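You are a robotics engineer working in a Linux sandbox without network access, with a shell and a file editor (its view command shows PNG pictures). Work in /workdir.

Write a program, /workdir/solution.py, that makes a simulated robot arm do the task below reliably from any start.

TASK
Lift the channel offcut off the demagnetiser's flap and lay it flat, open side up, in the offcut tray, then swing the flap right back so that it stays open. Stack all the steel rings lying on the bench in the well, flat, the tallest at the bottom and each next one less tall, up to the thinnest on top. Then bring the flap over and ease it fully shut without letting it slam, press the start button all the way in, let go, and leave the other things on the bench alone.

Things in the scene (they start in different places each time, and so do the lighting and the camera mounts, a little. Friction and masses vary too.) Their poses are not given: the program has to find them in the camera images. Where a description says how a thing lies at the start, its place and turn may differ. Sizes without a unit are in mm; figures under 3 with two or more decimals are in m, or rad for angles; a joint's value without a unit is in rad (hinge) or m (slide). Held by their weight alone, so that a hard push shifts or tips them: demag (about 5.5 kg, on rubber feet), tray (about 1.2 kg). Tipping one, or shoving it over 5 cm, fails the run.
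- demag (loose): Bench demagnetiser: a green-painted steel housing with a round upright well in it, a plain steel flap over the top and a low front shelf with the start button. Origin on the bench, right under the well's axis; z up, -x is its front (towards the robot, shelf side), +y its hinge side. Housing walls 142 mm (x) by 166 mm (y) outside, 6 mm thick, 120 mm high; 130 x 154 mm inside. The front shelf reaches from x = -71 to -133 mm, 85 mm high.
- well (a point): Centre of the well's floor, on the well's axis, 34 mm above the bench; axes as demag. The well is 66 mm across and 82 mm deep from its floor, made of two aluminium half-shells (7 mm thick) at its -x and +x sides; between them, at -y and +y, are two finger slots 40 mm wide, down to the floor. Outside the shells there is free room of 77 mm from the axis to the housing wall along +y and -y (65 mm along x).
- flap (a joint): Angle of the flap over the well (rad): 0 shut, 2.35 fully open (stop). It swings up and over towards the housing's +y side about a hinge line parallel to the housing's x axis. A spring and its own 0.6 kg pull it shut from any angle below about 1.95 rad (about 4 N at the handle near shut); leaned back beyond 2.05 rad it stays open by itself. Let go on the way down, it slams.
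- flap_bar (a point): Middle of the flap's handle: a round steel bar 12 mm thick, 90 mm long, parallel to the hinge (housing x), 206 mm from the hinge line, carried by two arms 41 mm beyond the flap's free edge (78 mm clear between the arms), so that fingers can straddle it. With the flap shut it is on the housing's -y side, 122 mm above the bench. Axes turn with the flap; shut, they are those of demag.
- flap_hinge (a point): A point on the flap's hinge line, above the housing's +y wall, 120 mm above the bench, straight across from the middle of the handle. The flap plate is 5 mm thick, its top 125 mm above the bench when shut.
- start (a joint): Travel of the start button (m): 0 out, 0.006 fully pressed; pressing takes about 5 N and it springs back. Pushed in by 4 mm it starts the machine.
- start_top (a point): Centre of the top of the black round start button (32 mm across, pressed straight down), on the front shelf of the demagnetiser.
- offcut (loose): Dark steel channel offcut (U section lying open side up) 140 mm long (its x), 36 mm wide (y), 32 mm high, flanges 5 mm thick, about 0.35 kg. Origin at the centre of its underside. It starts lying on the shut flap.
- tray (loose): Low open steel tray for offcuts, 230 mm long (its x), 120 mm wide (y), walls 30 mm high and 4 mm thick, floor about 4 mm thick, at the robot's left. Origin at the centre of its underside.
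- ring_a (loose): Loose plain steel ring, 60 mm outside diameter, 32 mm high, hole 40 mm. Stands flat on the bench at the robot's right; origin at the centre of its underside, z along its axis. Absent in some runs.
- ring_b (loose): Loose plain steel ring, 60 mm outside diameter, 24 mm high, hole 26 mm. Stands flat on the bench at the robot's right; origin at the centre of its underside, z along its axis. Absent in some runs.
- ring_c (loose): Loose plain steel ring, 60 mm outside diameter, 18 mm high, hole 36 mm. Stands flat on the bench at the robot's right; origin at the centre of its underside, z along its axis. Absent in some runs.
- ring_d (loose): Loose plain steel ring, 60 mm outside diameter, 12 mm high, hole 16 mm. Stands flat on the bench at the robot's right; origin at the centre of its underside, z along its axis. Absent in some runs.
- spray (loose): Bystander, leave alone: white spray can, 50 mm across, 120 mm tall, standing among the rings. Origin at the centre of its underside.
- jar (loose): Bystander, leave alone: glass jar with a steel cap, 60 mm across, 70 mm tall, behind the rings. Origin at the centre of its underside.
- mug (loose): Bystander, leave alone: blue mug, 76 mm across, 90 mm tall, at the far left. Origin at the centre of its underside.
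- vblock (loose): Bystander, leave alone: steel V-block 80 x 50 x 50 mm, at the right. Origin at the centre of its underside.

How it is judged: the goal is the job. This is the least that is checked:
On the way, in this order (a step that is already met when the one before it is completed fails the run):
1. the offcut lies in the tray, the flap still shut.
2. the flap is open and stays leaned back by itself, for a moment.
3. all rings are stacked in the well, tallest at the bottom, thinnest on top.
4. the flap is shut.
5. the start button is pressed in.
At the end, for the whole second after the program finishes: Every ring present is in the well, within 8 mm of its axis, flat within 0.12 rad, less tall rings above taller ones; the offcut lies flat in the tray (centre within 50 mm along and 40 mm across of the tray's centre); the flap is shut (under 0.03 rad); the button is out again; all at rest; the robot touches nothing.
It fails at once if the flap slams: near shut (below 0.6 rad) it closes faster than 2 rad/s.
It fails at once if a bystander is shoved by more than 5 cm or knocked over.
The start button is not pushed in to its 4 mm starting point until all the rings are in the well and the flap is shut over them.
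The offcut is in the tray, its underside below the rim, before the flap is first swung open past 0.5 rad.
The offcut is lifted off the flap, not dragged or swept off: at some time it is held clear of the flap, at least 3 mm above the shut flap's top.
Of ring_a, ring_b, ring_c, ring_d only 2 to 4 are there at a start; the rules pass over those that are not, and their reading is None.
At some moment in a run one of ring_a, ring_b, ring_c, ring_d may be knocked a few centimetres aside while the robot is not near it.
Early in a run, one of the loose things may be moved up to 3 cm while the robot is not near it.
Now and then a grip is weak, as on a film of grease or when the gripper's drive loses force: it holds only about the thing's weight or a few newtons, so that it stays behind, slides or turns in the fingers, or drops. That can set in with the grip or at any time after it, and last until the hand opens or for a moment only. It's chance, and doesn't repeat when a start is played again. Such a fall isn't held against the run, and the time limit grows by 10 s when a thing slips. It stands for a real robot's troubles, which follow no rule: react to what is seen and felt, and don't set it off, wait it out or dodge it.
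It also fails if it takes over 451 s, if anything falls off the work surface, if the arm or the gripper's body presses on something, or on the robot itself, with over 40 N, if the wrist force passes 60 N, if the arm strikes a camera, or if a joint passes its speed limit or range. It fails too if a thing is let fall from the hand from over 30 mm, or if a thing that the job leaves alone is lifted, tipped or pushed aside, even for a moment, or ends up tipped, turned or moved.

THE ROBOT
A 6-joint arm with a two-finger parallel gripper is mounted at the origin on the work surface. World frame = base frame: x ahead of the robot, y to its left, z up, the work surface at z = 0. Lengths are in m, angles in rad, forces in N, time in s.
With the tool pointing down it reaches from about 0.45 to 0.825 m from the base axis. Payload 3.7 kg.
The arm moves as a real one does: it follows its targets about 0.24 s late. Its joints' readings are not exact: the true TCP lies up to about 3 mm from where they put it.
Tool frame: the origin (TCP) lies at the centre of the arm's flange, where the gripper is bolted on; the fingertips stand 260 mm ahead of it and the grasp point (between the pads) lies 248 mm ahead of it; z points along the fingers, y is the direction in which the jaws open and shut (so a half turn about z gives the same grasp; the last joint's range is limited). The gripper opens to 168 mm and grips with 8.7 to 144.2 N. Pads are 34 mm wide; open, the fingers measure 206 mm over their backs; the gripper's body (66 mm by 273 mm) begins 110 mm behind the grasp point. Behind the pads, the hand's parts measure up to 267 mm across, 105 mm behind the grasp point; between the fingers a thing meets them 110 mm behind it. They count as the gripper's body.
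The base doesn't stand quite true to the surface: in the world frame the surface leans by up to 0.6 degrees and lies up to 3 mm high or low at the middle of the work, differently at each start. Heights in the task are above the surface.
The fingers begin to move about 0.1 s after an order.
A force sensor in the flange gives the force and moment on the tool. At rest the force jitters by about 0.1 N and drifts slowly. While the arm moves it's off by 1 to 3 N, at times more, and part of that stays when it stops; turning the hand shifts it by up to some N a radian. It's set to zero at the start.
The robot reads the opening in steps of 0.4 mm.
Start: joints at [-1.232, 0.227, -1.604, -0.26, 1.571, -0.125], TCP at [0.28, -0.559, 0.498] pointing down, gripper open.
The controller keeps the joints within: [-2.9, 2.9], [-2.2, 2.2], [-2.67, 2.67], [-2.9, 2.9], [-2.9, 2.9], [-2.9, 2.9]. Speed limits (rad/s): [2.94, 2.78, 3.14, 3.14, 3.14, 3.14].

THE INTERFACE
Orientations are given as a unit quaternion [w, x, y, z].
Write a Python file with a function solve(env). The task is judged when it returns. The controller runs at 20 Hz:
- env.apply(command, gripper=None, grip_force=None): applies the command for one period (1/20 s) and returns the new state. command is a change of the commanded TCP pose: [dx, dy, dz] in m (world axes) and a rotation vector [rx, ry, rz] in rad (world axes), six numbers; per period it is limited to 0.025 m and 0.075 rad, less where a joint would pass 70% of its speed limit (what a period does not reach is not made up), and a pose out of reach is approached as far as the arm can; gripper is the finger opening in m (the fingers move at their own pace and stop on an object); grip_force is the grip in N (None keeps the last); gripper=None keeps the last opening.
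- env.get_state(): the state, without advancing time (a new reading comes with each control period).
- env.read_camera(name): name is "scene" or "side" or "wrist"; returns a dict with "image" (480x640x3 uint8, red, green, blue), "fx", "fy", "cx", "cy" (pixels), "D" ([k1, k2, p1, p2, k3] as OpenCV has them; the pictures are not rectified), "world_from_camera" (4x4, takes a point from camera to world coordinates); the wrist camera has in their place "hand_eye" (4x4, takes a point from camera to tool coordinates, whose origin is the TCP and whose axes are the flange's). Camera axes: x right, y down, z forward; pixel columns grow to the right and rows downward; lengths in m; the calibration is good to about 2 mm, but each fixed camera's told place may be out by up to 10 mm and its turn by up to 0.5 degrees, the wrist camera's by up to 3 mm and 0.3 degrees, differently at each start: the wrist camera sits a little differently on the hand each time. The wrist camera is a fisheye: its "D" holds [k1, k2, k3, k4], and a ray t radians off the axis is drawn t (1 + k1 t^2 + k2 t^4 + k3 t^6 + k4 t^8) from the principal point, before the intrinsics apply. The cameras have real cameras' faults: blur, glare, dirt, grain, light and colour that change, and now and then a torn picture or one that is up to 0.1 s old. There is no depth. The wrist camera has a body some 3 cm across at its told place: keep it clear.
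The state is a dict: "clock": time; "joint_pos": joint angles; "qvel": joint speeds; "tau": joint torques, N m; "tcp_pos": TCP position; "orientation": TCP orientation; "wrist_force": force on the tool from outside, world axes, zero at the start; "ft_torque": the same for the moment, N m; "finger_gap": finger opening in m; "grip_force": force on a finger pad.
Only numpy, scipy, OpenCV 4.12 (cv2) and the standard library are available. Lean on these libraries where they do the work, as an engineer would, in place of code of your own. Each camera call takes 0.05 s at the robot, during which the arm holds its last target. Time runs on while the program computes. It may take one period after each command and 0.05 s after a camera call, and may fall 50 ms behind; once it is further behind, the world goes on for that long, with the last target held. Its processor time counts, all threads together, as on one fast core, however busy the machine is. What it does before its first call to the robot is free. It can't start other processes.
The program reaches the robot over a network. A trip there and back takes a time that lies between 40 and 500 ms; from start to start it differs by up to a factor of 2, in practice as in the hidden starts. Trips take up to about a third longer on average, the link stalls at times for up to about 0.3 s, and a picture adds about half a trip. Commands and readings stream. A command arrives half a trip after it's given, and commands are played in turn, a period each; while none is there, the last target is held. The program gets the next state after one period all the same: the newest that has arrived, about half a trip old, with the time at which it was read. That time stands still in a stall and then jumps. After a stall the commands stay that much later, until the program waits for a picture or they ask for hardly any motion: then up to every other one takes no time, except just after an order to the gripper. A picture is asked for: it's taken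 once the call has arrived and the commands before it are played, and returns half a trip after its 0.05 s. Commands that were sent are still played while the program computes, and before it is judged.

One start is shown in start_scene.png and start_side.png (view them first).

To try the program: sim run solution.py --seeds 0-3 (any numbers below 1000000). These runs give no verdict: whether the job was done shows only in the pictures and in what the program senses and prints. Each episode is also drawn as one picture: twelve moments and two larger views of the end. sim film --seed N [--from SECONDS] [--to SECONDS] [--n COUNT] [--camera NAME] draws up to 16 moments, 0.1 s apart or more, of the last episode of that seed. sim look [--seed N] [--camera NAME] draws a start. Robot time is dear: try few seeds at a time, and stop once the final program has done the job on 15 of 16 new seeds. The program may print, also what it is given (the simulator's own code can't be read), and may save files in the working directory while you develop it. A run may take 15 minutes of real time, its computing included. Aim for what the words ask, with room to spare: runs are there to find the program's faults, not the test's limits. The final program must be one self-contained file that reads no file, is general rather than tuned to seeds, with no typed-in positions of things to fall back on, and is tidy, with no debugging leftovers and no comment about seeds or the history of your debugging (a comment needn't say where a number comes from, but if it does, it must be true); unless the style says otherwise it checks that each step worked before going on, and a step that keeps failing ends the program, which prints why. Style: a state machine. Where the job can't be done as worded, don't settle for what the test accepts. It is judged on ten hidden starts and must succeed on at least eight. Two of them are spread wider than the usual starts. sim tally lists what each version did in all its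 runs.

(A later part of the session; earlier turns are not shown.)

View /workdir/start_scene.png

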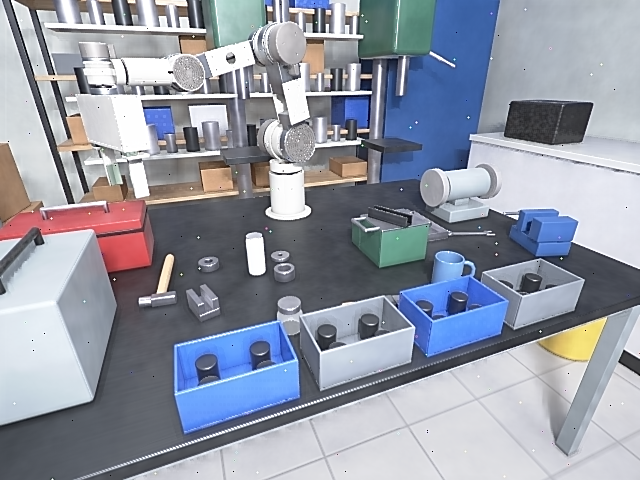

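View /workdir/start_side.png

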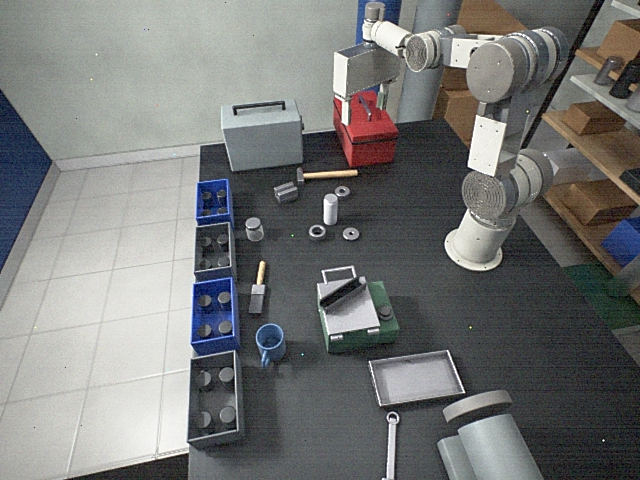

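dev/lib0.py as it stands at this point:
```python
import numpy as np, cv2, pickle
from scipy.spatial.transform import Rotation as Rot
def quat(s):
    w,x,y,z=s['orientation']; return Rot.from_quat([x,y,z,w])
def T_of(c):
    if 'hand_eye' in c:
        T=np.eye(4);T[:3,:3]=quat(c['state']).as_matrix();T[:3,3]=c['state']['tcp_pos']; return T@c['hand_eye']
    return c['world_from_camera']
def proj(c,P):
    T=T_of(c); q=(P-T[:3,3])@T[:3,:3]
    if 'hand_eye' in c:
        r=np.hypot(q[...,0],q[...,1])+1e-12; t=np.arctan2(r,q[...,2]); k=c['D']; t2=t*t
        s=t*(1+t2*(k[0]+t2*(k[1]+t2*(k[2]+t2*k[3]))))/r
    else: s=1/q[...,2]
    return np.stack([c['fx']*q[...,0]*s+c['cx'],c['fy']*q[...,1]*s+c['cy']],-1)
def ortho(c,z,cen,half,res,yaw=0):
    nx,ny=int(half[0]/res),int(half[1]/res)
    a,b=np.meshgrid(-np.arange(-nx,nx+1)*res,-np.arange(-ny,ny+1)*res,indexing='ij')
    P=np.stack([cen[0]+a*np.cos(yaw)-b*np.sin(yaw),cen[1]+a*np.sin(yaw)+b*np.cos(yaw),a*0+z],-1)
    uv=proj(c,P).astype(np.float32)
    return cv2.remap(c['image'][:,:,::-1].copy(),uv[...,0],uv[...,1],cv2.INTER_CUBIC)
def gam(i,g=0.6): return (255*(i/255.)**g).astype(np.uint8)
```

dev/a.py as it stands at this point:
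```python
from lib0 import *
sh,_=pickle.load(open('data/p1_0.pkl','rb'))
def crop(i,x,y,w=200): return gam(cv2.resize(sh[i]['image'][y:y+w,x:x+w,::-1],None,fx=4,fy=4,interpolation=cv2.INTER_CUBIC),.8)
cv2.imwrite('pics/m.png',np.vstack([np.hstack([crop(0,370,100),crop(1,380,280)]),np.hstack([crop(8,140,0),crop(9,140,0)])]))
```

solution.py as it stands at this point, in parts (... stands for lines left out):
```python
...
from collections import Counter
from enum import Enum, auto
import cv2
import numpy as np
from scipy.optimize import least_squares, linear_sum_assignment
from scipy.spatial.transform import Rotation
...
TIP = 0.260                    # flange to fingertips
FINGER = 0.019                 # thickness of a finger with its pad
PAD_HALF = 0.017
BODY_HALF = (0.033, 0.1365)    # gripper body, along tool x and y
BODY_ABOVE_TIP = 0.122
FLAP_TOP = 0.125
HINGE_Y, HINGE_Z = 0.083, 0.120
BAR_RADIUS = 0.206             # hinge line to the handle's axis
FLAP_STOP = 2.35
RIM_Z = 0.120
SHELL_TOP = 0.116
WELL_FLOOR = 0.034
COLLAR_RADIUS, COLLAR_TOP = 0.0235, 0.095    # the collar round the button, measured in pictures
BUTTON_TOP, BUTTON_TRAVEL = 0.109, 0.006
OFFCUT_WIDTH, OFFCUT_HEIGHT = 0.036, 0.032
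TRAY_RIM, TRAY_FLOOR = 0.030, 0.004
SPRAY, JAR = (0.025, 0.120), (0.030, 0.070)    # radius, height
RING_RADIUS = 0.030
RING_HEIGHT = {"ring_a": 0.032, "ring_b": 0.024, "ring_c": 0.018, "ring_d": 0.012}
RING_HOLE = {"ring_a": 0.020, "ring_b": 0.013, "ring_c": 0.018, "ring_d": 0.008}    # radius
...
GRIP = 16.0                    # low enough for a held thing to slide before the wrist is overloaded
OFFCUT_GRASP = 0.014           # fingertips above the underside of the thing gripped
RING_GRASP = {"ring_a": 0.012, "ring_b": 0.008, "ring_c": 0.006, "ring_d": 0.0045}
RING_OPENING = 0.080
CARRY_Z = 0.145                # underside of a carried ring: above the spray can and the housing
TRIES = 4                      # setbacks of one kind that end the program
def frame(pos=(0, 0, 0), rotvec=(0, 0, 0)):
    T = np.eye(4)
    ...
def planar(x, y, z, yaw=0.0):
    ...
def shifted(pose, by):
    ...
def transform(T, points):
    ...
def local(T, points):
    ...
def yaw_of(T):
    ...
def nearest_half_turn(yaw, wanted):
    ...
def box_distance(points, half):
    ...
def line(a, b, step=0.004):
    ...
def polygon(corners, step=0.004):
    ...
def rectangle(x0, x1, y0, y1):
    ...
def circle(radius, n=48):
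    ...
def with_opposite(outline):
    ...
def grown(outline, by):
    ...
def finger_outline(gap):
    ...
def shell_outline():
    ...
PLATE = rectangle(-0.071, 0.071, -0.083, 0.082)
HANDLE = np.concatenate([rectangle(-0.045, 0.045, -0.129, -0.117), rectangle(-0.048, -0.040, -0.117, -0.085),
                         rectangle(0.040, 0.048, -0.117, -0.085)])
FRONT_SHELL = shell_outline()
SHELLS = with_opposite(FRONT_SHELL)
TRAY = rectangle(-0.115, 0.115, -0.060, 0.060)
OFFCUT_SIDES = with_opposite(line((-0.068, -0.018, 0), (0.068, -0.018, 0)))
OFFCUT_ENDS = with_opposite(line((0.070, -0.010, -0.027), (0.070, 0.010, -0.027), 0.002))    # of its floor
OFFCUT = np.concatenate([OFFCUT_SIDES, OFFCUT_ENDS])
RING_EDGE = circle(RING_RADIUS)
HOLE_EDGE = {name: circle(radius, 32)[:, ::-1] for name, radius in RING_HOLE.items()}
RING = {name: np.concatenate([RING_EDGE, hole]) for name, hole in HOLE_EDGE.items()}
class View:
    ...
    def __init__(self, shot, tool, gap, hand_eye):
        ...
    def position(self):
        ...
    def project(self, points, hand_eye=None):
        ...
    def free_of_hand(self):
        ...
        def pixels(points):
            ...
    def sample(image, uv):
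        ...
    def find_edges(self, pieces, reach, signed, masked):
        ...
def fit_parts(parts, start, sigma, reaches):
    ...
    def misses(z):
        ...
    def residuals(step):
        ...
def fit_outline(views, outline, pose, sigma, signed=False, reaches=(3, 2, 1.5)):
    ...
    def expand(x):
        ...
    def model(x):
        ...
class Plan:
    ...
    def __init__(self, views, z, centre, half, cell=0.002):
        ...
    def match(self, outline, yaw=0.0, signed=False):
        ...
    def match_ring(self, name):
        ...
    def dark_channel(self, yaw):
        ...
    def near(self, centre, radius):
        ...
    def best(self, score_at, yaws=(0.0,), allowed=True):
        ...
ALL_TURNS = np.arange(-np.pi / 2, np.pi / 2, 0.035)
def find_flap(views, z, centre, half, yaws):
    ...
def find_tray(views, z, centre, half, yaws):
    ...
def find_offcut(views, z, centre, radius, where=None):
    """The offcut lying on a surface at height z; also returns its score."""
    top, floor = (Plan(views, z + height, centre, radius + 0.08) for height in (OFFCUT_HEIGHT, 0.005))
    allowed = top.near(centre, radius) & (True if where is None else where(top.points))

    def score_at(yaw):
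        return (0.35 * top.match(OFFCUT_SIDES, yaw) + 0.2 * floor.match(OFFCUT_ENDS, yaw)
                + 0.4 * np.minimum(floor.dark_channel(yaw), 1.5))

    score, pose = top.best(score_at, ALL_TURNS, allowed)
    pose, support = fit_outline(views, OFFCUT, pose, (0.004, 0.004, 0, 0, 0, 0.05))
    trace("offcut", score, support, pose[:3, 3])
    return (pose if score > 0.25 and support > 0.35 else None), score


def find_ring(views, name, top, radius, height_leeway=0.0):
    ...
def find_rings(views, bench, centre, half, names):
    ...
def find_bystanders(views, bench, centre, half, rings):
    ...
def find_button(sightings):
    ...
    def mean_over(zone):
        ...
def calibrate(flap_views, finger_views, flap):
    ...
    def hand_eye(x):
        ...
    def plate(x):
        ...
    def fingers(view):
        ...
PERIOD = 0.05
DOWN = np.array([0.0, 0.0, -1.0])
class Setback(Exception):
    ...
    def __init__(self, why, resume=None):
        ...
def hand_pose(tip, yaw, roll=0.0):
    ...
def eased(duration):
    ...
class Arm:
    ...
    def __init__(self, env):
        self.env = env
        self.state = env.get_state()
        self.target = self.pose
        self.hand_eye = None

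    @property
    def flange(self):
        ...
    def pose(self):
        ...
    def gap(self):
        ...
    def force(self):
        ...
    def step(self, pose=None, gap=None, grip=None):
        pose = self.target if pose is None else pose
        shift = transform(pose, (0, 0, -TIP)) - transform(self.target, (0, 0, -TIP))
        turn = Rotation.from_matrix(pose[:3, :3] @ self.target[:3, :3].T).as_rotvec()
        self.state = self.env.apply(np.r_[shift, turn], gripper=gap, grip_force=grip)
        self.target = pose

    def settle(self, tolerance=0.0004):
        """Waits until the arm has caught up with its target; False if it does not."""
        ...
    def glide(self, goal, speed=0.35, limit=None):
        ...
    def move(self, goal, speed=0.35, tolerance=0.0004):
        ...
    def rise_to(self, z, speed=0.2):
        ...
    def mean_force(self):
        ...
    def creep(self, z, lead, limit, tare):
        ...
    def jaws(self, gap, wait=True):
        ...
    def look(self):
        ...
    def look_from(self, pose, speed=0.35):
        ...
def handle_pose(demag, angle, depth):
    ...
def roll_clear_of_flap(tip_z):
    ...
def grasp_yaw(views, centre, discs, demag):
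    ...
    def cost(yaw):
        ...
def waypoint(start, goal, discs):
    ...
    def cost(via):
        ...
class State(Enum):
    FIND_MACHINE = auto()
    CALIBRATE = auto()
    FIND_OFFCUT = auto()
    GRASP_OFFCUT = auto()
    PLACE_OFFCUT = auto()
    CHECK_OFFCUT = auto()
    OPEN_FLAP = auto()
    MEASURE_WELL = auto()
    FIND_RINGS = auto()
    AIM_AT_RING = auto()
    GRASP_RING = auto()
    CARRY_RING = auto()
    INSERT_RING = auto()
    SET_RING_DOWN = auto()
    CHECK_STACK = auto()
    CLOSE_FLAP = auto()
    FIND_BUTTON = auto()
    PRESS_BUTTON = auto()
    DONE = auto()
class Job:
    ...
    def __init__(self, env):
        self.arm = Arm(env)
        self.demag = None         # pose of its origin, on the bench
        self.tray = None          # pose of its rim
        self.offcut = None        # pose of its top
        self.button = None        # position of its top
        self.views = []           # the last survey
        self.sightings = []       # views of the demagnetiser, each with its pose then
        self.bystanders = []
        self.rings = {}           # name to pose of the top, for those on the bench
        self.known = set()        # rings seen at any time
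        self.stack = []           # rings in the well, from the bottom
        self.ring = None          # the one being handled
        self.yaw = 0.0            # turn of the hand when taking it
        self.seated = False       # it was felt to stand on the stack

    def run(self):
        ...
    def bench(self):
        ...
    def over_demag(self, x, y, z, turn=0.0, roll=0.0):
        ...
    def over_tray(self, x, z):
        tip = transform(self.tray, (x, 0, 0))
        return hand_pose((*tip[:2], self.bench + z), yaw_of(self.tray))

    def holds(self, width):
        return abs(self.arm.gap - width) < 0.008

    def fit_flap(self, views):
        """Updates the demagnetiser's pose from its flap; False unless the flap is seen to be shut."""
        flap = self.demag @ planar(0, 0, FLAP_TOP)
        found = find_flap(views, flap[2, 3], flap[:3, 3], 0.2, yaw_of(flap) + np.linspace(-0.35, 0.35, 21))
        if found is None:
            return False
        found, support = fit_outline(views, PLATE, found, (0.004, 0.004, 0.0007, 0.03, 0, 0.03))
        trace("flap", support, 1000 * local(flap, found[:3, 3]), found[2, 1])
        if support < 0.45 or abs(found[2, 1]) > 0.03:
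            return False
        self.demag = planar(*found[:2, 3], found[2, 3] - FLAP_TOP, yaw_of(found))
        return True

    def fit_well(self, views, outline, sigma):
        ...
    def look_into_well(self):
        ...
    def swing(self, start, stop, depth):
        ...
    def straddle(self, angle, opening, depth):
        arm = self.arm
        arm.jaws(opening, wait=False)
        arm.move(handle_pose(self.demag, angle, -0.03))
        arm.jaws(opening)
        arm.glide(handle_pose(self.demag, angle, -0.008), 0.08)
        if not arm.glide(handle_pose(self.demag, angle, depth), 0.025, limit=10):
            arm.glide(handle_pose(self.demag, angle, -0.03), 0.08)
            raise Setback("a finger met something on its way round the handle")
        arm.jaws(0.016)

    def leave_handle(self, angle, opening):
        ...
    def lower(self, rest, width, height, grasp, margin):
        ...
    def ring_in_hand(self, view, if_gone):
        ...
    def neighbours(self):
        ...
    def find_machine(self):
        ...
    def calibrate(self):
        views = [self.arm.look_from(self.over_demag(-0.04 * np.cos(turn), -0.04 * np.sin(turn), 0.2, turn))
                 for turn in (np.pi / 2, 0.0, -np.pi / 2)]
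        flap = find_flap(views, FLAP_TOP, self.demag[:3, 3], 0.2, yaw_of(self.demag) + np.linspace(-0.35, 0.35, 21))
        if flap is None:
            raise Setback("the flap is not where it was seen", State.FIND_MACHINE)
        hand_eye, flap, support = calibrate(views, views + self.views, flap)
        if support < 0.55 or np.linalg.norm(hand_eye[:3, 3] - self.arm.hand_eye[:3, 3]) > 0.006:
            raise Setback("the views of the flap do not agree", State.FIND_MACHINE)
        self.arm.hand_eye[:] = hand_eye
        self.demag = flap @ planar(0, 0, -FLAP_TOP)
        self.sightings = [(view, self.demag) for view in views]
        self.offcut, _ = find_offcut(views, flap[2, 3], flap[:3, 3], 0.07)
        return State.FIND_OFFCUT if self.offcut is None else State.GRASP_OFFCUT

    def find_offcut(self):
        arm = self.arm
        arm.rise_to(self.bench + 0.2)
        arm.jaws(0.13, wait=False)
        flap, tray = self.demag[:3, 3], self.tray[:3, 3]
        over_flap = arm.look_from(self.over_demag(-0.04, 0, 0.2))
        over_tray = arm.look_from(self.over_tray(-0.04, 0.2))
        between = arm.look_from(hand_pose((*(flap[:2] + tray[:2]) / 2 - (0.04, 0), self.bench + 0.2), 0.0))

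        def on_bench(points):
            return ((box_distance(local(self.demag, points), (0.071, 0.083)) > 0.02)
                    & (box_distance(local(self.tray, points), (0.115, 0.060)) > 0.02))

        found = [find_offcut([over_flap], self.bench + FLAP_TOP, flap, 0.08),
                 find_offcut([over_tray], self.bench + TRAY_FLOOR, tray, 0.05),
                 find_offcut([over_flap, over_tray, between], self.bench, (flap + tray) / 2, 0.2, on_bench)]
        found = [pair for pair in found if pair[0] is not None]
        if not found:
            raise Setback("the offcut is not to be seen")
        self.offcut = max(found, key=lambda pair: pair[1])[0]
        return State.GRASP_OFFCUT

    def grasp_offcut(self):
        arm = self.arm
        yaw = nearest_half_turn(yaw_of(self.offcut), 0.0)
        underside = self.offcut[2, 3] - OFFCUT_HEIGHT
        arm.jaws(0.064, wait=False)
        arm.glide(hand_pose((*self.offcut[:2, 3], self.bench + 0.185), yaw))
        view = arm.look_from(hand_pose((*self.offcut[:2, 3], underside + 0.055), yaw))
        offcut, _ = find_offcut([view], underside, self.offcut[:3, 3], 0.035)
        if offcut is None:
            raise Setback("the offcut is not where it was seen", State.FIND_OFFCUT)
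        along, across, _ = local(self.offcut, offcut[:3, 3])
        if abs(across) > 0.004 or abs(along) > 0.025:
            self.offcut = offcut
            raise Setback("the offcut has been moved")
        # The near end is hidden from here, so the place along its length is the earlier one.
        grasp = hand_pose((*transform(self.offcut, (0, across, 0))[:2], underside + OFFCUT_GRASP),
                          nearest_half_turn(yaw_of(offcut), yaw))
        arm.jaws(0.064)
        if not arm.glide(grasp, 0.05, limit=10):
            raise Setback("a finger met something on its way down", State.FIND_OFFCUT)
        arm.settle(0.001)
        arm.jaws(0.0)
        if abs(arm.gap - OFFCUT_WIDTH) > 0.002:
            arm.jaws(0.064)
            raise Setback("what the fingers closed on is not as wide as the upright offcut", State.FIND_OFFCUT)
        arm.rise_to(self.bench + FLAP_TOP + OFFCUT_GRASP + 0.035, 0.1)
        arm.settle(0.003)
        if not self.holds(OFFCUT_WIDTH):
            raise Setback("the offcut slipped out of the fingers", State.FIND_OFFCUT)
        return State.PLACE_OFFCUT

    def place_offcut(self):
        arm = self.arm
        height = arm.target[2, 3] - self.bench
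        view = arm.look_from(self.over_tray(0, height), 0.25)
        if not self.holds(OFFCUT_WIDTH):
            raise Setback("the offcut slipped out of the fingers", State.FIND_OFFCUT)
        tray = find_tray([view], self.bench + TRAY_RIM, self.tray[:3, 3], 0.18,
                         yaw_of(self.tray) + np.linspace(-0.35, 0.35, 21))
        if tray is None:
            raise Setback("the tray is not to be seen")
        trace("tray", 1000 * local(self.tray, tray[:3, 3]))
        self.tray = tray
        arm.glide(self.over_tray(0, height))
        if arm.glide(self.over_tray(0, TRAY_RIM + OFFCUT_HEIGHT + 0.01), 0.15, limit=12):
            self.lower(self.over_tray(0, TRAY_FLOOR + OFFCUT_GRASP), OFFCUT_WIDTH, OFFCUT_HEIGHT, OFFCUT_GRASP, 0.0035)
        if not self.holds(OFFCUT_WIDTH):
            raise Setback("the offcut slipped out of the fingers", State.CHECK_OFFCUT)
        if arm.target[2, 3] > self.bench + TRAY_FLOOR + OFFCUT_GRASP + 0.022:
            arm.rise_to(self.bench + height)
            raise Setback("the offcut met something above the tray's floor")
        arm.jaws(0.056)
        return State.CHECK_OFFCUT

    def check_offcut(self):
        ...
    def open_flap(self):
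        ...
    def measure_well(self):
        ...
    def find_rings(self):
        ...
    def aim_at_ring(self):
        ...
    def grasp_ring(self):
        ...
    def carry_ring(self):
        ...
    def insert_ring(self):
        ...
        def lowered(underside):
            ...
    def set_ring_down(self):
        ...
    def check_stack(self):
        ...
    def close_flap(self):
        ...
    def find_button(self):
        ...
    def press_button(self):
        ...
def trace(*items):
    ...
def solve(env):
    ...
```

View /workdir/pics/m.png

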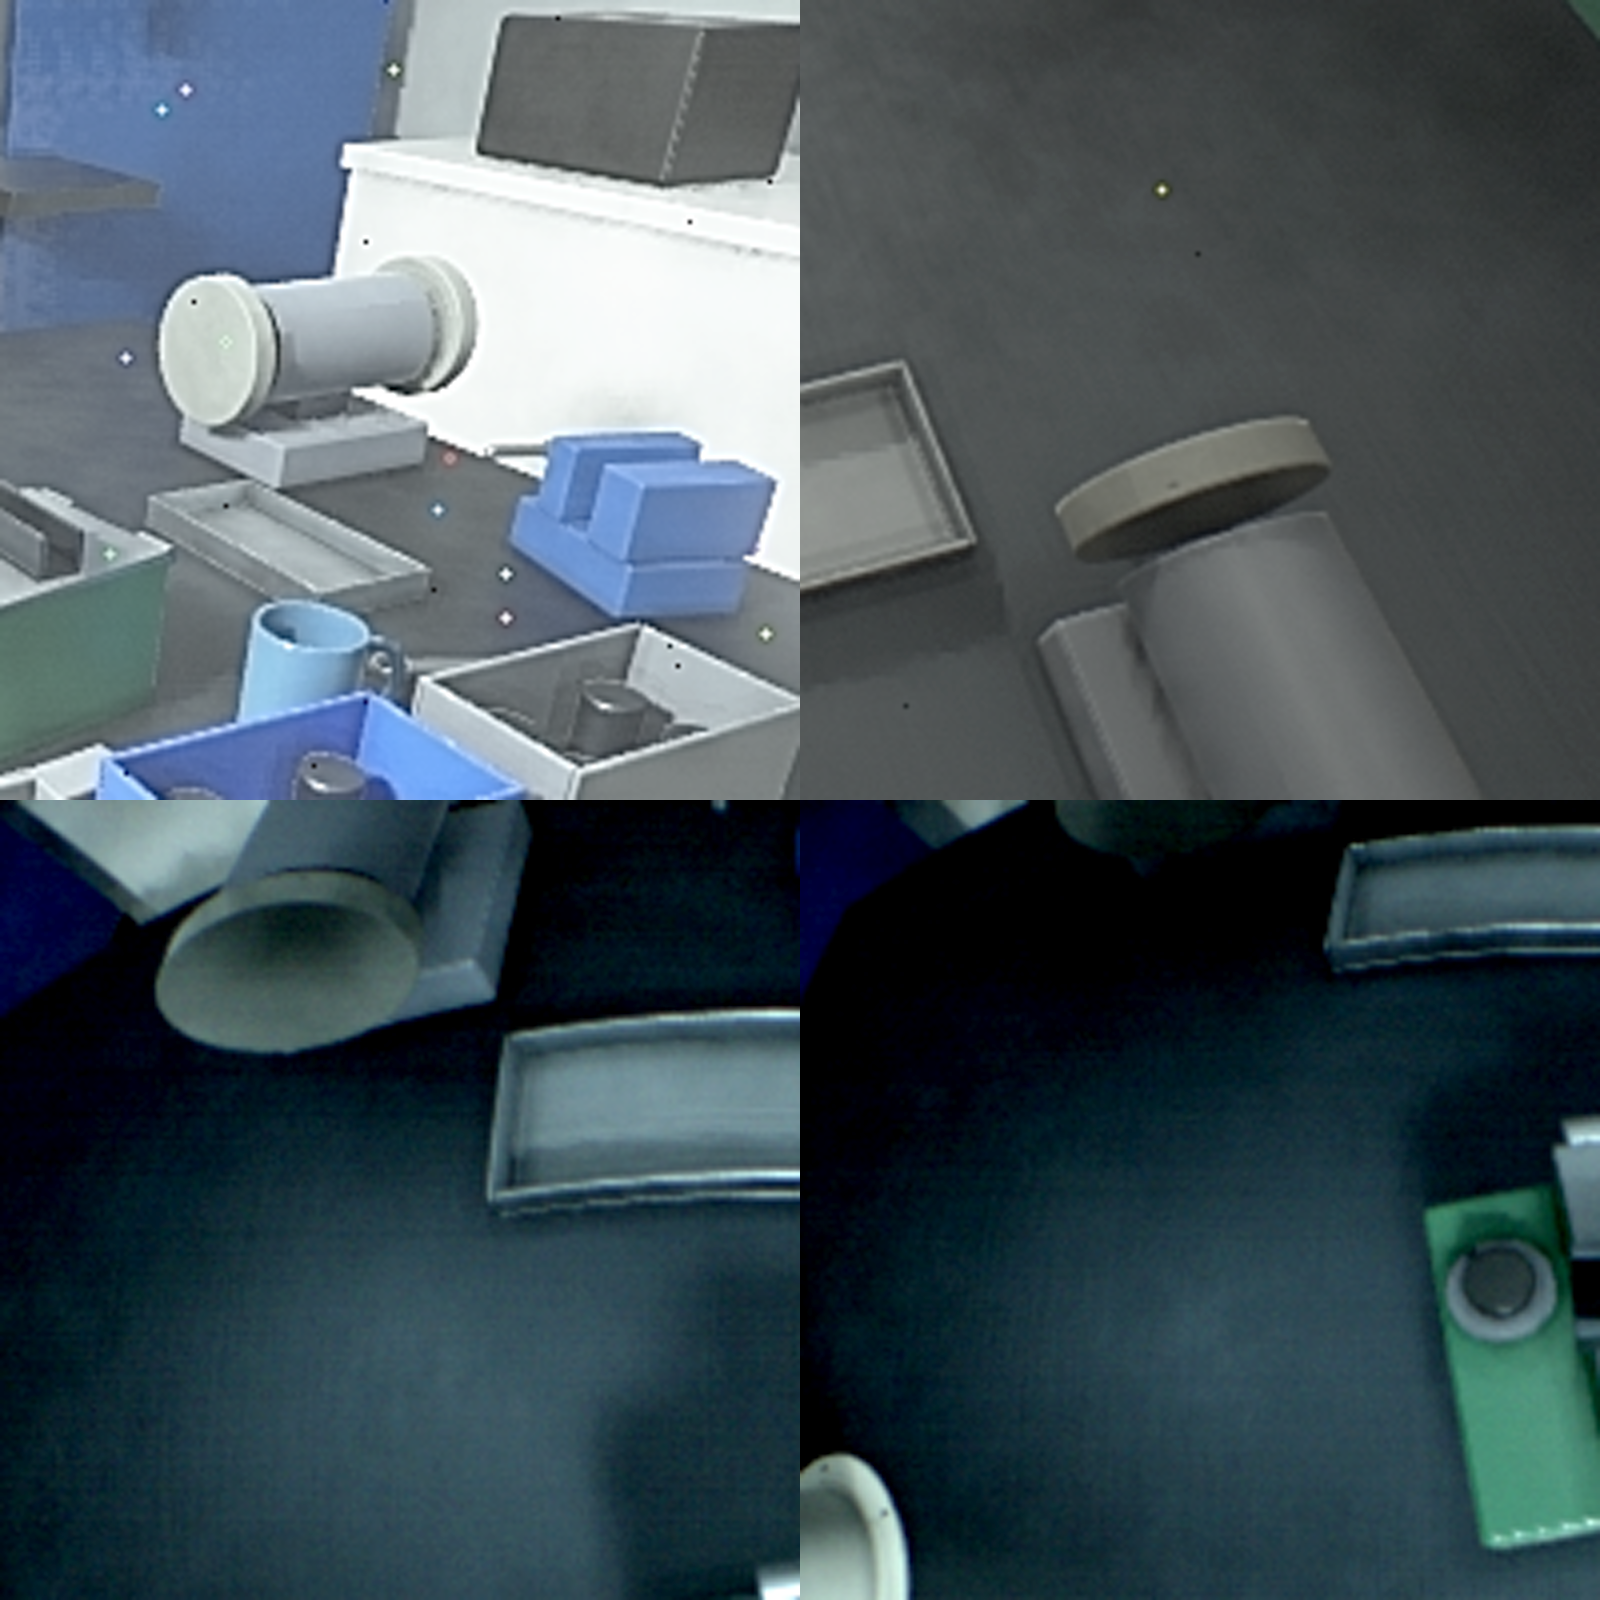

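```bash
cd /workdir; cat > dev/a.py <<'E'
from lib0 import *
from scipy.optimize import least_squares
sh,_=pickle.load(open('data/p1_0.pkl','rb'))
obs=[(0,(370+205/4,100+352/4)),(8,(140+288/4,(975-800)/4))]
r=least_squares(lambda p:np.concatenate([proj(sh[i],p)-u for i,u in obs]),[.3,.5,.15]);print(r.x,r.fun)
c=r.x
print(proj(sh[0],c+[0,0,.075])-proj(sh[0],c), 74/4)
E
python3 dev/a.py
```

```text
[0.3013233  0.52285213 0.12732687] [ 1.3296297  -0.40800421 -0.16232072  0.84965378]
[  2.38571619 -18.34969019] 18.5
```

```bash
cd /workdir; python3 - <<'E'
s=open('solution.py').read()
def rep(a,b,n=1):
    global s
    assert s.count(a)>=1,a
    if n==1: assert s.count(a)==1,a
    s=s.replace(a,b)
def between(a,b,new):
    global s
    i=s.index(a); j=s.index(b,i); s=s[:i]+new+s[j:]
rep("        self.hand_eye = None\n","        self.hand_eye = None\n        self.last_apart = None    # where the hand was when the fingers were last seen well apart\n")
rep("        self.target = pose\n","        self.target = pose\n        if self.gap > 0.03:\n            self.last_apart = np.array(self.state[\"tcp_pos\"])\n")
between("    def find_offcut(self):","    def grasp_offcut",'''    def find_offcut(self):
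        """Looks for the offcut on the flap, in the tray and on the bench, around where it was last known."""
        arm, spot = self.arm, self.offcut_spot
        arm.rise_to(self.bench + 0.2)
        arm.jaws(0.13, wait=False)
        views = [arm.look_from(hand_pose((*(spot[:2] - 0.03 * np.array([np.cos(yaw), np.sin(yaw)])), self.bench + 0.2), yaw))
                 for yaw in (0.8, -0.8)]

        def beyond_flap(points):
            return box_distance(local(self.demag, points), (0.071, 0.083))

        def beyond_tray(points):
            return box_distance(local(self.tray, points), (0.115, 0.060))

        places = ((FLAP_TOP, lambda p: beyond_flap(p) < 0), (TRAY_FLOOR, lambda p: beyond_tray(p) < -0.015),
                  (0.0, lambda p: (beyond_flap(p) > 0.015) & (beyond_tray(p) > 0.015)))
        found = [find_offcut(views, self.bench + z, spot, 0.1, where) for z, where in places]
        found = [pair for pair in found if pair[0] is not None]
        if not found:
            raise Setback("the offcut is not to be seen lying flat")
        self.offcut = max(found, key=lambda pair: pair[1])[0]
        return State.GRASP_OFFCUT

''')
rep("        self.offcut = None        # pose of its top\n","        self.offcut = None        # pose of its top\n        self.offcut_spot = None   # where to look for it\n")
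rep("        self.sightings = [(view, self.demag) for view in views]\n","        self.sightings = [(view, self.demag) for view in views]\n        self.offcut_spot = flap[:3, 3]\n")
rep('''        arm = self.arm
        yaw = nearest_half_turn(yaw_of(self.offcut), 0.0)
''','''        arm = self.arm
        self.offcut_spot = self.offcut[:3, 3]
        yaw = nearest_half_turn(yaw_of(self.offcut), 0.0)
''')
rep('''        if not self.holds(OFFCUT_WIDTH):
            raise Setback("the offcut slipped out of the fingers", State.FIND_OFFCUT)
''','''        self.check_offcut_held()
''',2)
rep('''        if not self.holds(OFFCUT_WIDTH):
            raise Setback("the offcut slipped out of the fingers", State.CHECK_OFFCUT)
''','''        self.check_offcut_held()
''')
rep('''    def fit_flap(''','''    def check_offcut_held(self):
        self.offcut_spot = self.arm.last_apart
        if not self.holds(OFFCUT_WIDTH):
            over_tray = box_distance(local(self.tray, (*self.offcut_spot[:2], 0)), (0.115, 0.060)) < 0
            raise Setback("the offcut slipped out of the fingers", State.CHECK_OFFCUT if over_tray else State.FIND_OFFCUT)

    def fit_flap(''')
rep('''    allowed = top.near(centre, radius) & (True if where is None else where(top.points))
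''','''    allowed = top.near(centre, radius) & (True if where is None else where(top.points))
    if not allowed.any():
        return None, 0.0
''')
open('solution.py','w').write(s)
E
cat > dev/touch.py <<'E'

def solve(env):
    arm=Arm(env); arm.jaws(0,wait=False)
    arm.glide(hand_pose((.5,0,.3),0)); arm.move(hand_pose((.30,.535,.3),.8)); arm.move(hand_pose((.30,.535,.215),.8))
    print(arm.creep(.185,.001,6,arm.mean_force()),arm.pose[:3,3])
E
cat > dev/drop.py <<'E'

# test harness: opens the fingers for a moment at chosen places
_jobinit=Job.__init__
def _init(job,env):
    _jobinit(job,env); arm=job.arm; step=arm.step; st=dict(done=set(),n=0,holding=False)
    def hooked(pose=None,gap=None,grip=None):
        if gap is not None: st['holding']=gap==0.0
        if st['n']>0:
            st['n']-=1
            if st['n']==0 and gap is None: gap=0.0
        elif st['holding'] and job.demag is not None and job.button is None:
            p=local(job.demag,arm.target[:3,3]); key=None; variant=int(abs(job.tray[0,3])*0)+VARIANT
            if abs(arm.gap-.036)<.003:
                d=local(job.tray,arm.target[:3,3])
                if variant==0 and np.hypot(*p[:2])>.5*np.hypot(*local(job.demag,job.tray[:3,3])[:2]): key='offcut transit'
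                if variant==1 and np.hypot(*d[:2])<.01 and p[2]<.12: key='offcut over tray'
            elif abs(arm.gap-.059)<.004 and job.ring:
                k=len(job.stack); r=np.hypot(*p[:2]); away=np.linalg.norm(arm.target[:2,3]-job.rings[job.ring][:2,3])
                if k==0 and away>.04 and r>.12: key='ring transit'
                elif k==0 and r<.004 and p[2]<(.16 if variant==0 else .1): key='first ring at well'
                elif k==1 and r<.004 and p[2]<(.12 if variant==0 else .17): key='second ring at well'
                elif k==2 and r<.065: key='ring over housing'
            if key and key not in st['done']:
                st['done'].add(key); st['n']=5; gap=arm.gap+.006; print('FORCED DROP',key,arm.state['clock'],p)
        step(pose,gap,grip)
    arm.step=hooked
Job.__init__=_init
Job.close_flap=lambda s:State.DONE
E
cat solution.py dev/touch.py > dev/run_t.py; (cat solution.py; echo VARIANT=0; cat dev/drop.py dev/rec.py) > dev/run_a.py; (cat solution.py; echo VARIANT=1; cat dev/drop.py dev/rec.py) > dev/run_b.py
sim run dev/run_t.py --seeds 1; sim run dev/run_a.py --seeds 1,7 > a.log 2>&1 & sim run dev/run_b.py --seeds 5 > b.log 2>&1; wait; cat a.log b.log
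```

```text
seed 1: ran (17.19 s)
  peaks (forces smoothed over 0.04 s; joint_speed as a share of its limit): {'wrist_N': 17.97, 'joint_speed': 0.24}
  printed:
    True [0.30002147 0.53507872 0.20679187]
seed 1 drawn, picture: /workdir/pics/film_11_1.png
1 run
seed 1: ran (109.42 s, 7.87 s of it while the program computed)
  peaks (forces smoothed over 0.04 s; joint_speed as a share of its limit): {'wrist_N': 5.24, 'joint_speed': 0.47}
  printed:
       0.0 FIND_MACHINE
       flap match 0.557 0.589
       10.0 CALIBRATE
       flap match 0.575 0.552
       calibration [  1.3462  -0.5428  -1.3772   2.0224   1.4552 -14.2554   0.1077   1.6109   1.6666   0.0385   0.1527  -0.3588   1.0025] 0.875
       offcut 0.969 0.765 [0.6283 0.0855 0.1556]
       20.8 GRASP_OFFCUT
       offcut 0.785 0.83 [0.6264 0.0871 0.1556]
       29.0 PLACE_OFFCUT
    FORCED DROP offcut transit 30.1583 [-0.0312  0.1917  0.174 ]
    PLACE_OFFCUT: the offcut slipped out of the fingers
       32.8 FIND_OFFCUT
       offcut 0.176 0.538 [0.5583 0.4102 0.0346]
       offcut 0.316 0.425 [0.5613 0.3707 0.0306]
       39.0 GRASP_OFFCUT
       offcut 0.21 0.496 [0.5596 0.3713 0.0306]
    GRASP_OFFCUT: the offcut is not where it was seen
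       43.6 FIND_OFFCUT
       offcut 0.302 0.514 [0.4643 0.4098 0.0346]
       offcut 0.286 0.402 [0.4817 0.371  0.0306]
       50.8 GRASP_OFFCUT
       offcut 0.322 0.593 [0.4793 0.4103 0.0346]
    GRASP_OFFCUT: what the fingers closed on is not as wide as the upright offcut
       59.8 FIND_OFFCUT
       offcut 0.349 0.613 [0.5613 0.4314 0.0346]
       offcut 0.264 0.383 [0.3814 0.4663 0.0306]
       67.0 GRASP_OFFCUT
       offcut 0.338 0.683 [0.5582 0.4314 0.0346]
    GRASP_OFFCUT: what the fingers closed on is not as wide as the upright offcut
       76.3 FIND_OFFCUT
       offcut 0.334 0.567 [0.5562 0.4525 0.0346]
       offcut 0.212 0.35 [0.6474 0.4797 0.0306]
       83.5 GRASP_OFFCUT
       offcut 0.356 0.732 [0.5545 0.4514 0.0346]
    GRASP_OFFCUT: what the fingers closed on is not as wide as the upright offcut
       92.0 FIND_OFFCUT
       offcut 0.337 0.495 [0.4642 0.4735 0.0346]
       offcut 0.195 0.28 [0.6451 0.4974 0.0306]
       99.2 GRASP_OFFCUT
       offcut 0.348 0.624 [0.4793 0.4719 0.0346]
    GRASP_OFFCUT: what the fingers closed on is not as wide as the upright offcut
    Stopped: GRASP_OFFCUT keeps failing: what the fingers closed on is not as wide as the upright offcut
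    saved data/r_19843_457.pkl cpu 27.9 wall apply 179 cam 34 (22)
seed 7: stopped at 72.48 s: the force at the wrist passed 60 N (72.48 s, 5.38 s of it while the program computed)
  peaks (forces smoothed over 0.04 s; joint_speed as a share of its limit): {'wrist_N': 65.95, 'joint_speed': 0.46}
  printed:
       0.0 FIND_MACHINE
       flap match 0.663 0.673
       9.8 CALIBRATE
       flap match 0.66 0.659
       calibration [  1.2382   0.573    1.5116   1.8686   0.6922 -26.9237   0.5003   0.3032   0.3105  -0.5259   2.0691  -0.6345   2.128 ] 0.892
       offcut 1.035 0.91 [0.5368 0.1008 0.1585]
       20.9 GRASP_OFFCUT
       offcut 0.907 0.919 [0.5355 0.1006 0.1585]
       30.0 PLACE_OFFCUT
    FORCED DROP offcut transit 30.6417 [-0.0827  0.1034  0.174 ]
    PLACE_OFFCUT: the offcut slipped out of the fingers
       33.2 CHECK_OFFCUT
       offcut 0.224 0.2 [0.4237 0.2758 0.0375]
    CHECK_OFFCUT: the offcut is not lying in the middle of the tray
       35.2 FIND_OFFCUT
       offcut 0.208 0.197 [0.4825 0.1597 0.1585]
       offcut 0.425 0.453 [0.4954 0.2773 0.0375]
       offcut 0.489 0.348 [0.4588 0.1295 0.0335]
       42.0 GRASP_OFFCUT
       offcut 0.292 0.604 [0.4957 0.3048 0.0375]
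    GRASP_OFFCUT: the offcut has been moved
       47.0 GRASP_OFFCUT
       offcut 0.437 0.553 [0.499  0.2783 0.0375]
    GRASP_OFFCUT: the offcut has been moved
       50.7 GRASP_OFFCUT
       offcut 0.276 0.603 [0.4994 0.3046 0.0375]
    GRASP_OFFCUT: the offcut has been moved
       54.3 GRASP_OFFCUT
       offcut 0.207 0.6 [0.4987 0.2783 0.0375]
    GRASP_OFFCUT: the offcut is not where it was seen
       61.3 FIND_OFFCUT
       offcut 0.363 0.671 [0.5016 0.275  0.0375]
       offcut 0.439 0.474 [0.463  0.214  0.0335]
       68.8 GRASP_OFFCUT
    Traceback (most recent call last):
      File "/workdir/dev/run_a.py", line 1250, in solve
        try: _solve(e)
             ~~~~~~^^^
      File "/workdir/dev/run_a.py", line 1202, in solve
        Job(env).run()
        ~~~~~~~~~~~~^^
      File "/workdir/dev/run_a.py", line 746, in run
        state = getattr(self, state.name.lower())()
      File "/workdir/dev/run_a.py", line 925, in grasp_offcut
        view = arm.look_from(hand_pose((*self.offcut[:2, 3], underside + 0.055), yaw))
      File "/workdir/dev/run_a.py", line 628, in look_from
        self.move(pose, speed)
        ~~~~~~~~~^^^^^^^^^^^^^
      File "/workdir/dev/run_a.py", line 574, in move
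        if self.settle(tolerance):
           ~~~~~~~~~~~^^^^^^^^^^^
      File "/workdir/dev/run_a.py", line 553, in settle
        self.step()
        ~~~~~~~~~^^
      File "/workdir/dev/run_a.py", line 1228, in hooked
        step(pose,gap,grip)
        ~~~~^^^^^^^^^^^^^^^
      File "/workdir/dev/run_a.py", line 541, in step
        self.state = self.env.apply(np.r_[shift, turn], gripper=gap, grip_force=grip)
                     ~~~~~~~~~~~~~~^^^^^^^^^^^^^^^^^^^^^^^^^^^^^^^^^^^^^^^^^^^^^^^^^^
      File "/workdir/dev/run_a.py", line 1241, in apply
        t=_tm.time(); st=s.e.apply(c,gripper=gripper,grip_force=grip_force); s.ta+=_tm.time()-t; s.log.append(dict(st,cmd=np.array(c),g=gripper)); return st
                         ~~~~~~~~~^^^^^^^^^^^^^^^^^^^^^^^^^^^^^^^^^^^^^^^^^
    Over: ended
    
    saved data/r_19772_456.pkl cpu 18.8 wall apply 124 cam 27 (16)
seed 1 drawn, picture: /workdir/pics/film_13_1.png
seed 7 drawn, picture: /workdir/pics/film_13_7.png
2 run
seed 5: ran (179.27 s, 5.25 s of it while the program computed)
  peaks (forces smoothed over 0.04 s; joint_speed as a share of its limit): {'wrist_N': 18.75, 'joint_speed': 0.44}
  printed:
       0.0 FIND_MACHINE
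       flap match 0.651 0.57
       9.9 CALIBRATE
       flap match 0.677 0.654
       calibration [-0.6118  1.6059 -1.206  -0.2588  1.4436 -1.9625  0.4033 -1.5836 -0.7622 -1.9349 -0.8097 -2.2127 -2.1846] 0.923
       offcut 0.957 0.835 [0.4795 0.1634 0.1558]
       20.6 GRASP_OFFCUT
       offcut 0.942 1.0 [0.4794 0.1638 0.1558]
       28.4 PLACE_OFFCUT
       tray [-2.5669  1.8049 -1.206 ]
    FORCED DROP offcut over tray 31.9583 [-0.0016  0.1821  0.1161]
       lowered True 44.158 0.0
    PLACE_OFFCUT: the offcut slipped out of the fingers
       33.6 CHECK_OFFCUT
       offcut 0.366 0.451 [0.4922 0.3306 0.0348]
       36.5 OPEN_FLAP
       flap match 0.716 0.67
       flap 0.977 [ 0.0721 -0.0584  0.2832] -0.004
       56.5 MEASURE_WELL
       well 0.948 [ -0.19    -0.2386 116.8552] -0.0
       59.1 FIND_RINGS
       spot 0.963 ['a 0.87 30.7', 'b 0.41 26.2', 'c 0.38 24.5', 'd 0.17 12.8'] [ 0.664  -0.128   0.0319]
       spot 0.941 ['a 0.28 29.2', 'b 0.69 21.1', 'c 0.49 18.2', 'd 0.36 14.2'] [ 0.624  -0.298   0.0319]
       spot 0.925 ['a 0.09 31.8', 'b 0.31 21.0', 'c 0.37 13.5', 'd 0.84 10.9'] [ 0.516  -0.094   0.0319]
       spot 0.911 ['a 0.25 30.2', 'b 0.38 20.8', 'c 0.77 15.5', 'd 0.17 12.5'] [ 0.478  -0.232   0.0319]
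       spot 0.367 ['a 0.21 32.9', 'b 0.23 26.2', 'c 0.13 19.1', 'd 0.17 13.2'] [ 0.586  -0.492   0.0319]
       bystander 0.856 [ 0.544  -0.184   0.1199]
       bystander 0.689 [ 0.782  -0.158   0.0699]
       67.4 AIM_AT_RING
       ring ring_a 0.979 1.0 [-0.0011  0.0027  0.    ]
       ring ring_d 0.029 0.072 [ 0.0615 -0.0214  0.    ]
       72.1 GRASP_RING
       ring ring_a 0.978 1.0 [-0.0003 -0.0005  0.    ]
       77.7 CARRY_RING
       in hand 0.974 [ 0.7383 -0.483  -0.846 ] 0.028 0.058
       80.8 INSERT_RING
    FORCED DROP ring transit 81.2667 [ 0.1637 -0.2411  0.157 ]
    INSERT_RING: the ring slipped out of the fingers
       84.2 CHECK_STACK
       ring ring_a -0.181 0.051 [-0.009  -0.0028  0.0035]
    CHECK_STACK: the ring is not on the stack
       86.4 FIND_RINGS
       spot 0.968 ['a 0.87 31.2', 'b 0.39 26.5', 'c 0.39 24.2', 'd 0.25 12.0'] [ 0.652  -0.082   0.0319]
       spot 0.941 ['a 0.29 29.1', 'b 0.72 21.1', 'c 0.48 18.2', 'd 0.37 14.2'] [ 0.624  -0.298   0.0319]
       spot 0.927 ['a 0.10 31.6', 'b 0.31 21.0', 'c 0.38 13.5', 'd 0.85 10.8'] [ 0.516  -0.094   0.0319]
       spot 0.913 ['a 0.23 28.4', 'b 0.38 20.6', 'c 0.77 15.5', 'd 0.16 12.5'] [ 0.478  -0.232   0.0319]
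       spot 0.363 ['a 0.21 32.5', 'b 0.22 26.3', 'c 0.10 19.0', 'd 0.16 13.1'] [ 0.588  -0.492   0.0319]
       bystander 0.857 [ 0.544  -0.184   0.1199]
       bystander 0.689 [ 0.782  -0.158   0.0699]
       94.5 AIM_AT_RING
       ring ring_a 0.979 1.0 [-0.0012  0.0023  0.    ]
       ring ring_d 0.042 0.057 [ 0.0609 -0.0147  0.    ]
       99.0 GRASP_RING
       ring ring_a 0.976 0.963 [-0.0002 -0.0005  0.    ]
       104.7 CARRY_RING
       in hand 0.87 [-0.0913 -0.4199  0.8148] 0.005 0.059
       107.8 INSERT_RING
       in hand 0.556 [-0.0186 -0.2521 -0.1244] 0.002 0.059
       well 0.958 [ -0.0439   0.1044 116.    ] 0.0
    FORCED DROP first ring at well 115.075 [-0.      0.0005  0.0998]
       lowered True 21.803 0.0
       117.6 CHECK_STACK
       ring ring_a 0.437 0.8 [ 0.002   0.0031 -0.0019]
       119.8 AIM_AT_RING
       ring ring_b 0.97 1.0 [-0.      0.0019  0.    ]
       123.7 GRASP_RING
       ring ring_b 0.971 1.0 [-0.0007 -0.0002  0.    ]
       129.4 CARRY_RING
       in hand 0.894 [-0.109   0.4946  0.7965] 0.026 0.059
       134.0 INSERT_RING
    FORCED DROP second ring at well 135.3 [ 0.0006 -0.0009  0.153 ]
    INSERT_RING: the ring slipped out of the fingers
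       137.3 CHECK_STACK
       ring ring_b 0.409 0.302 [-0.0024  0.001   0.0028]
       ring ring_a 0.168 0.216 [ 0.0028 -0.0037  0.    ]
    CHECK_STACK: the ring is not on the stack
       139.4 FIND_RINGS
       spot 0.928 ['b 0.31 20.9', 'c 0.38 13.5', 'd 0.85 10.8'] [ 0.516  -0.094   0.0239]
       spot 0.913 ['b 0.40 20.3', 'c 0.76 15.5', 'd 0.15 12.5'] [ 0.478  -0.232   0.0239]
       spot 0.368 ['b 0.22 25.9', 'c 0.12 19.2', 'd 0.18 13.1'] [ 0.588  -0.492   0.0239]
    FIND_RINGS: ring_b is not to be seen on the bench
       147.5 CHECK_STACK
       ring ring_b 0.394 0.247 [-0.0016  0.0021  0.0001]
       ring ring_a 0.165 0.236 [ 0.0028 -0.0039  0.    ]
    CHECK_STACK: the ring is not on the stack
       152.1 FIND_RINGS
       spot 0.925 ['b 0.31 21.0', 'c 0.38 13.5', 'd 0.84 10.8'] [ 0.516  -0.094   0.0239]
       spot 0.911 ['b 0.38 20.6', 'c 0.76 15.5', 'd 0.15 12.5'] [ 0.478  -0.232   0.0239]
       spot 0.368 ['b 0.26 25.4', 'c 0.18 19.2', 'd 0.17 13.2'] [ 0.586  -0.494   0.0239]
       spot 0.36 ['b 0.26 23.6', 'c 0.22 18.7', 'd 0.27 11.7'] [0.502  0.188  0.0239]
    FIND_RINGS: ring_b is not to be seen on the bench
       160.2 CHECK_STACK
       ring ring_b 0.406 0.305 [-0.0025  0.0012  0.0029]
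       ring ring_a 0.166 0.225 [ 0.003  -0.0036  0.    ]
    CHECK_STACK: the ring is not on the stack
       164.9 FIND_RINGS
       spot 0.926 ['b 0.29 21.0', 'c 0.38 13.5', 'd 0.82 10.7'] [ 0.518  -0.092   0.0239]
       spot 0.912 ['b 0.39 20.6', 'c 0.76 15.4', 'd 0.16 12.5'] [ 0.478  -0.232   0.0239]
       spot 0.367 ['b 0.26 24.9', 'c 0.16 18.9', 'd 0.17 13.0'] [ 0.586  -0.494   0.0239]
       spot 0.356 ['b 0.24 23.7', 'c 0.18 18.2', 'd 0.28 11.6'] [0.502  0.188  0.0239]
    FIND_RINGS: ring_b is not to be seen on the bench
       173.0 CHECK_STACK
       ring ring_b 0.401 0.242 [-0.0018  0.0019  0.0009]
       ring ring_a 0.167 0.203 [ 0.0028 -0.0038  0.    ]
    CHECK_STACK: the ring is not on the stack
    Stopped: CHECK_STACK keeps failing: the ring is not on the stack
    saved data/r_20020_460.pkl cpu 22.1 wall apply 326 cam 71 (43)
seed 5 drawn, picture: /workdir/pics/film_14_5.png
1 run
```

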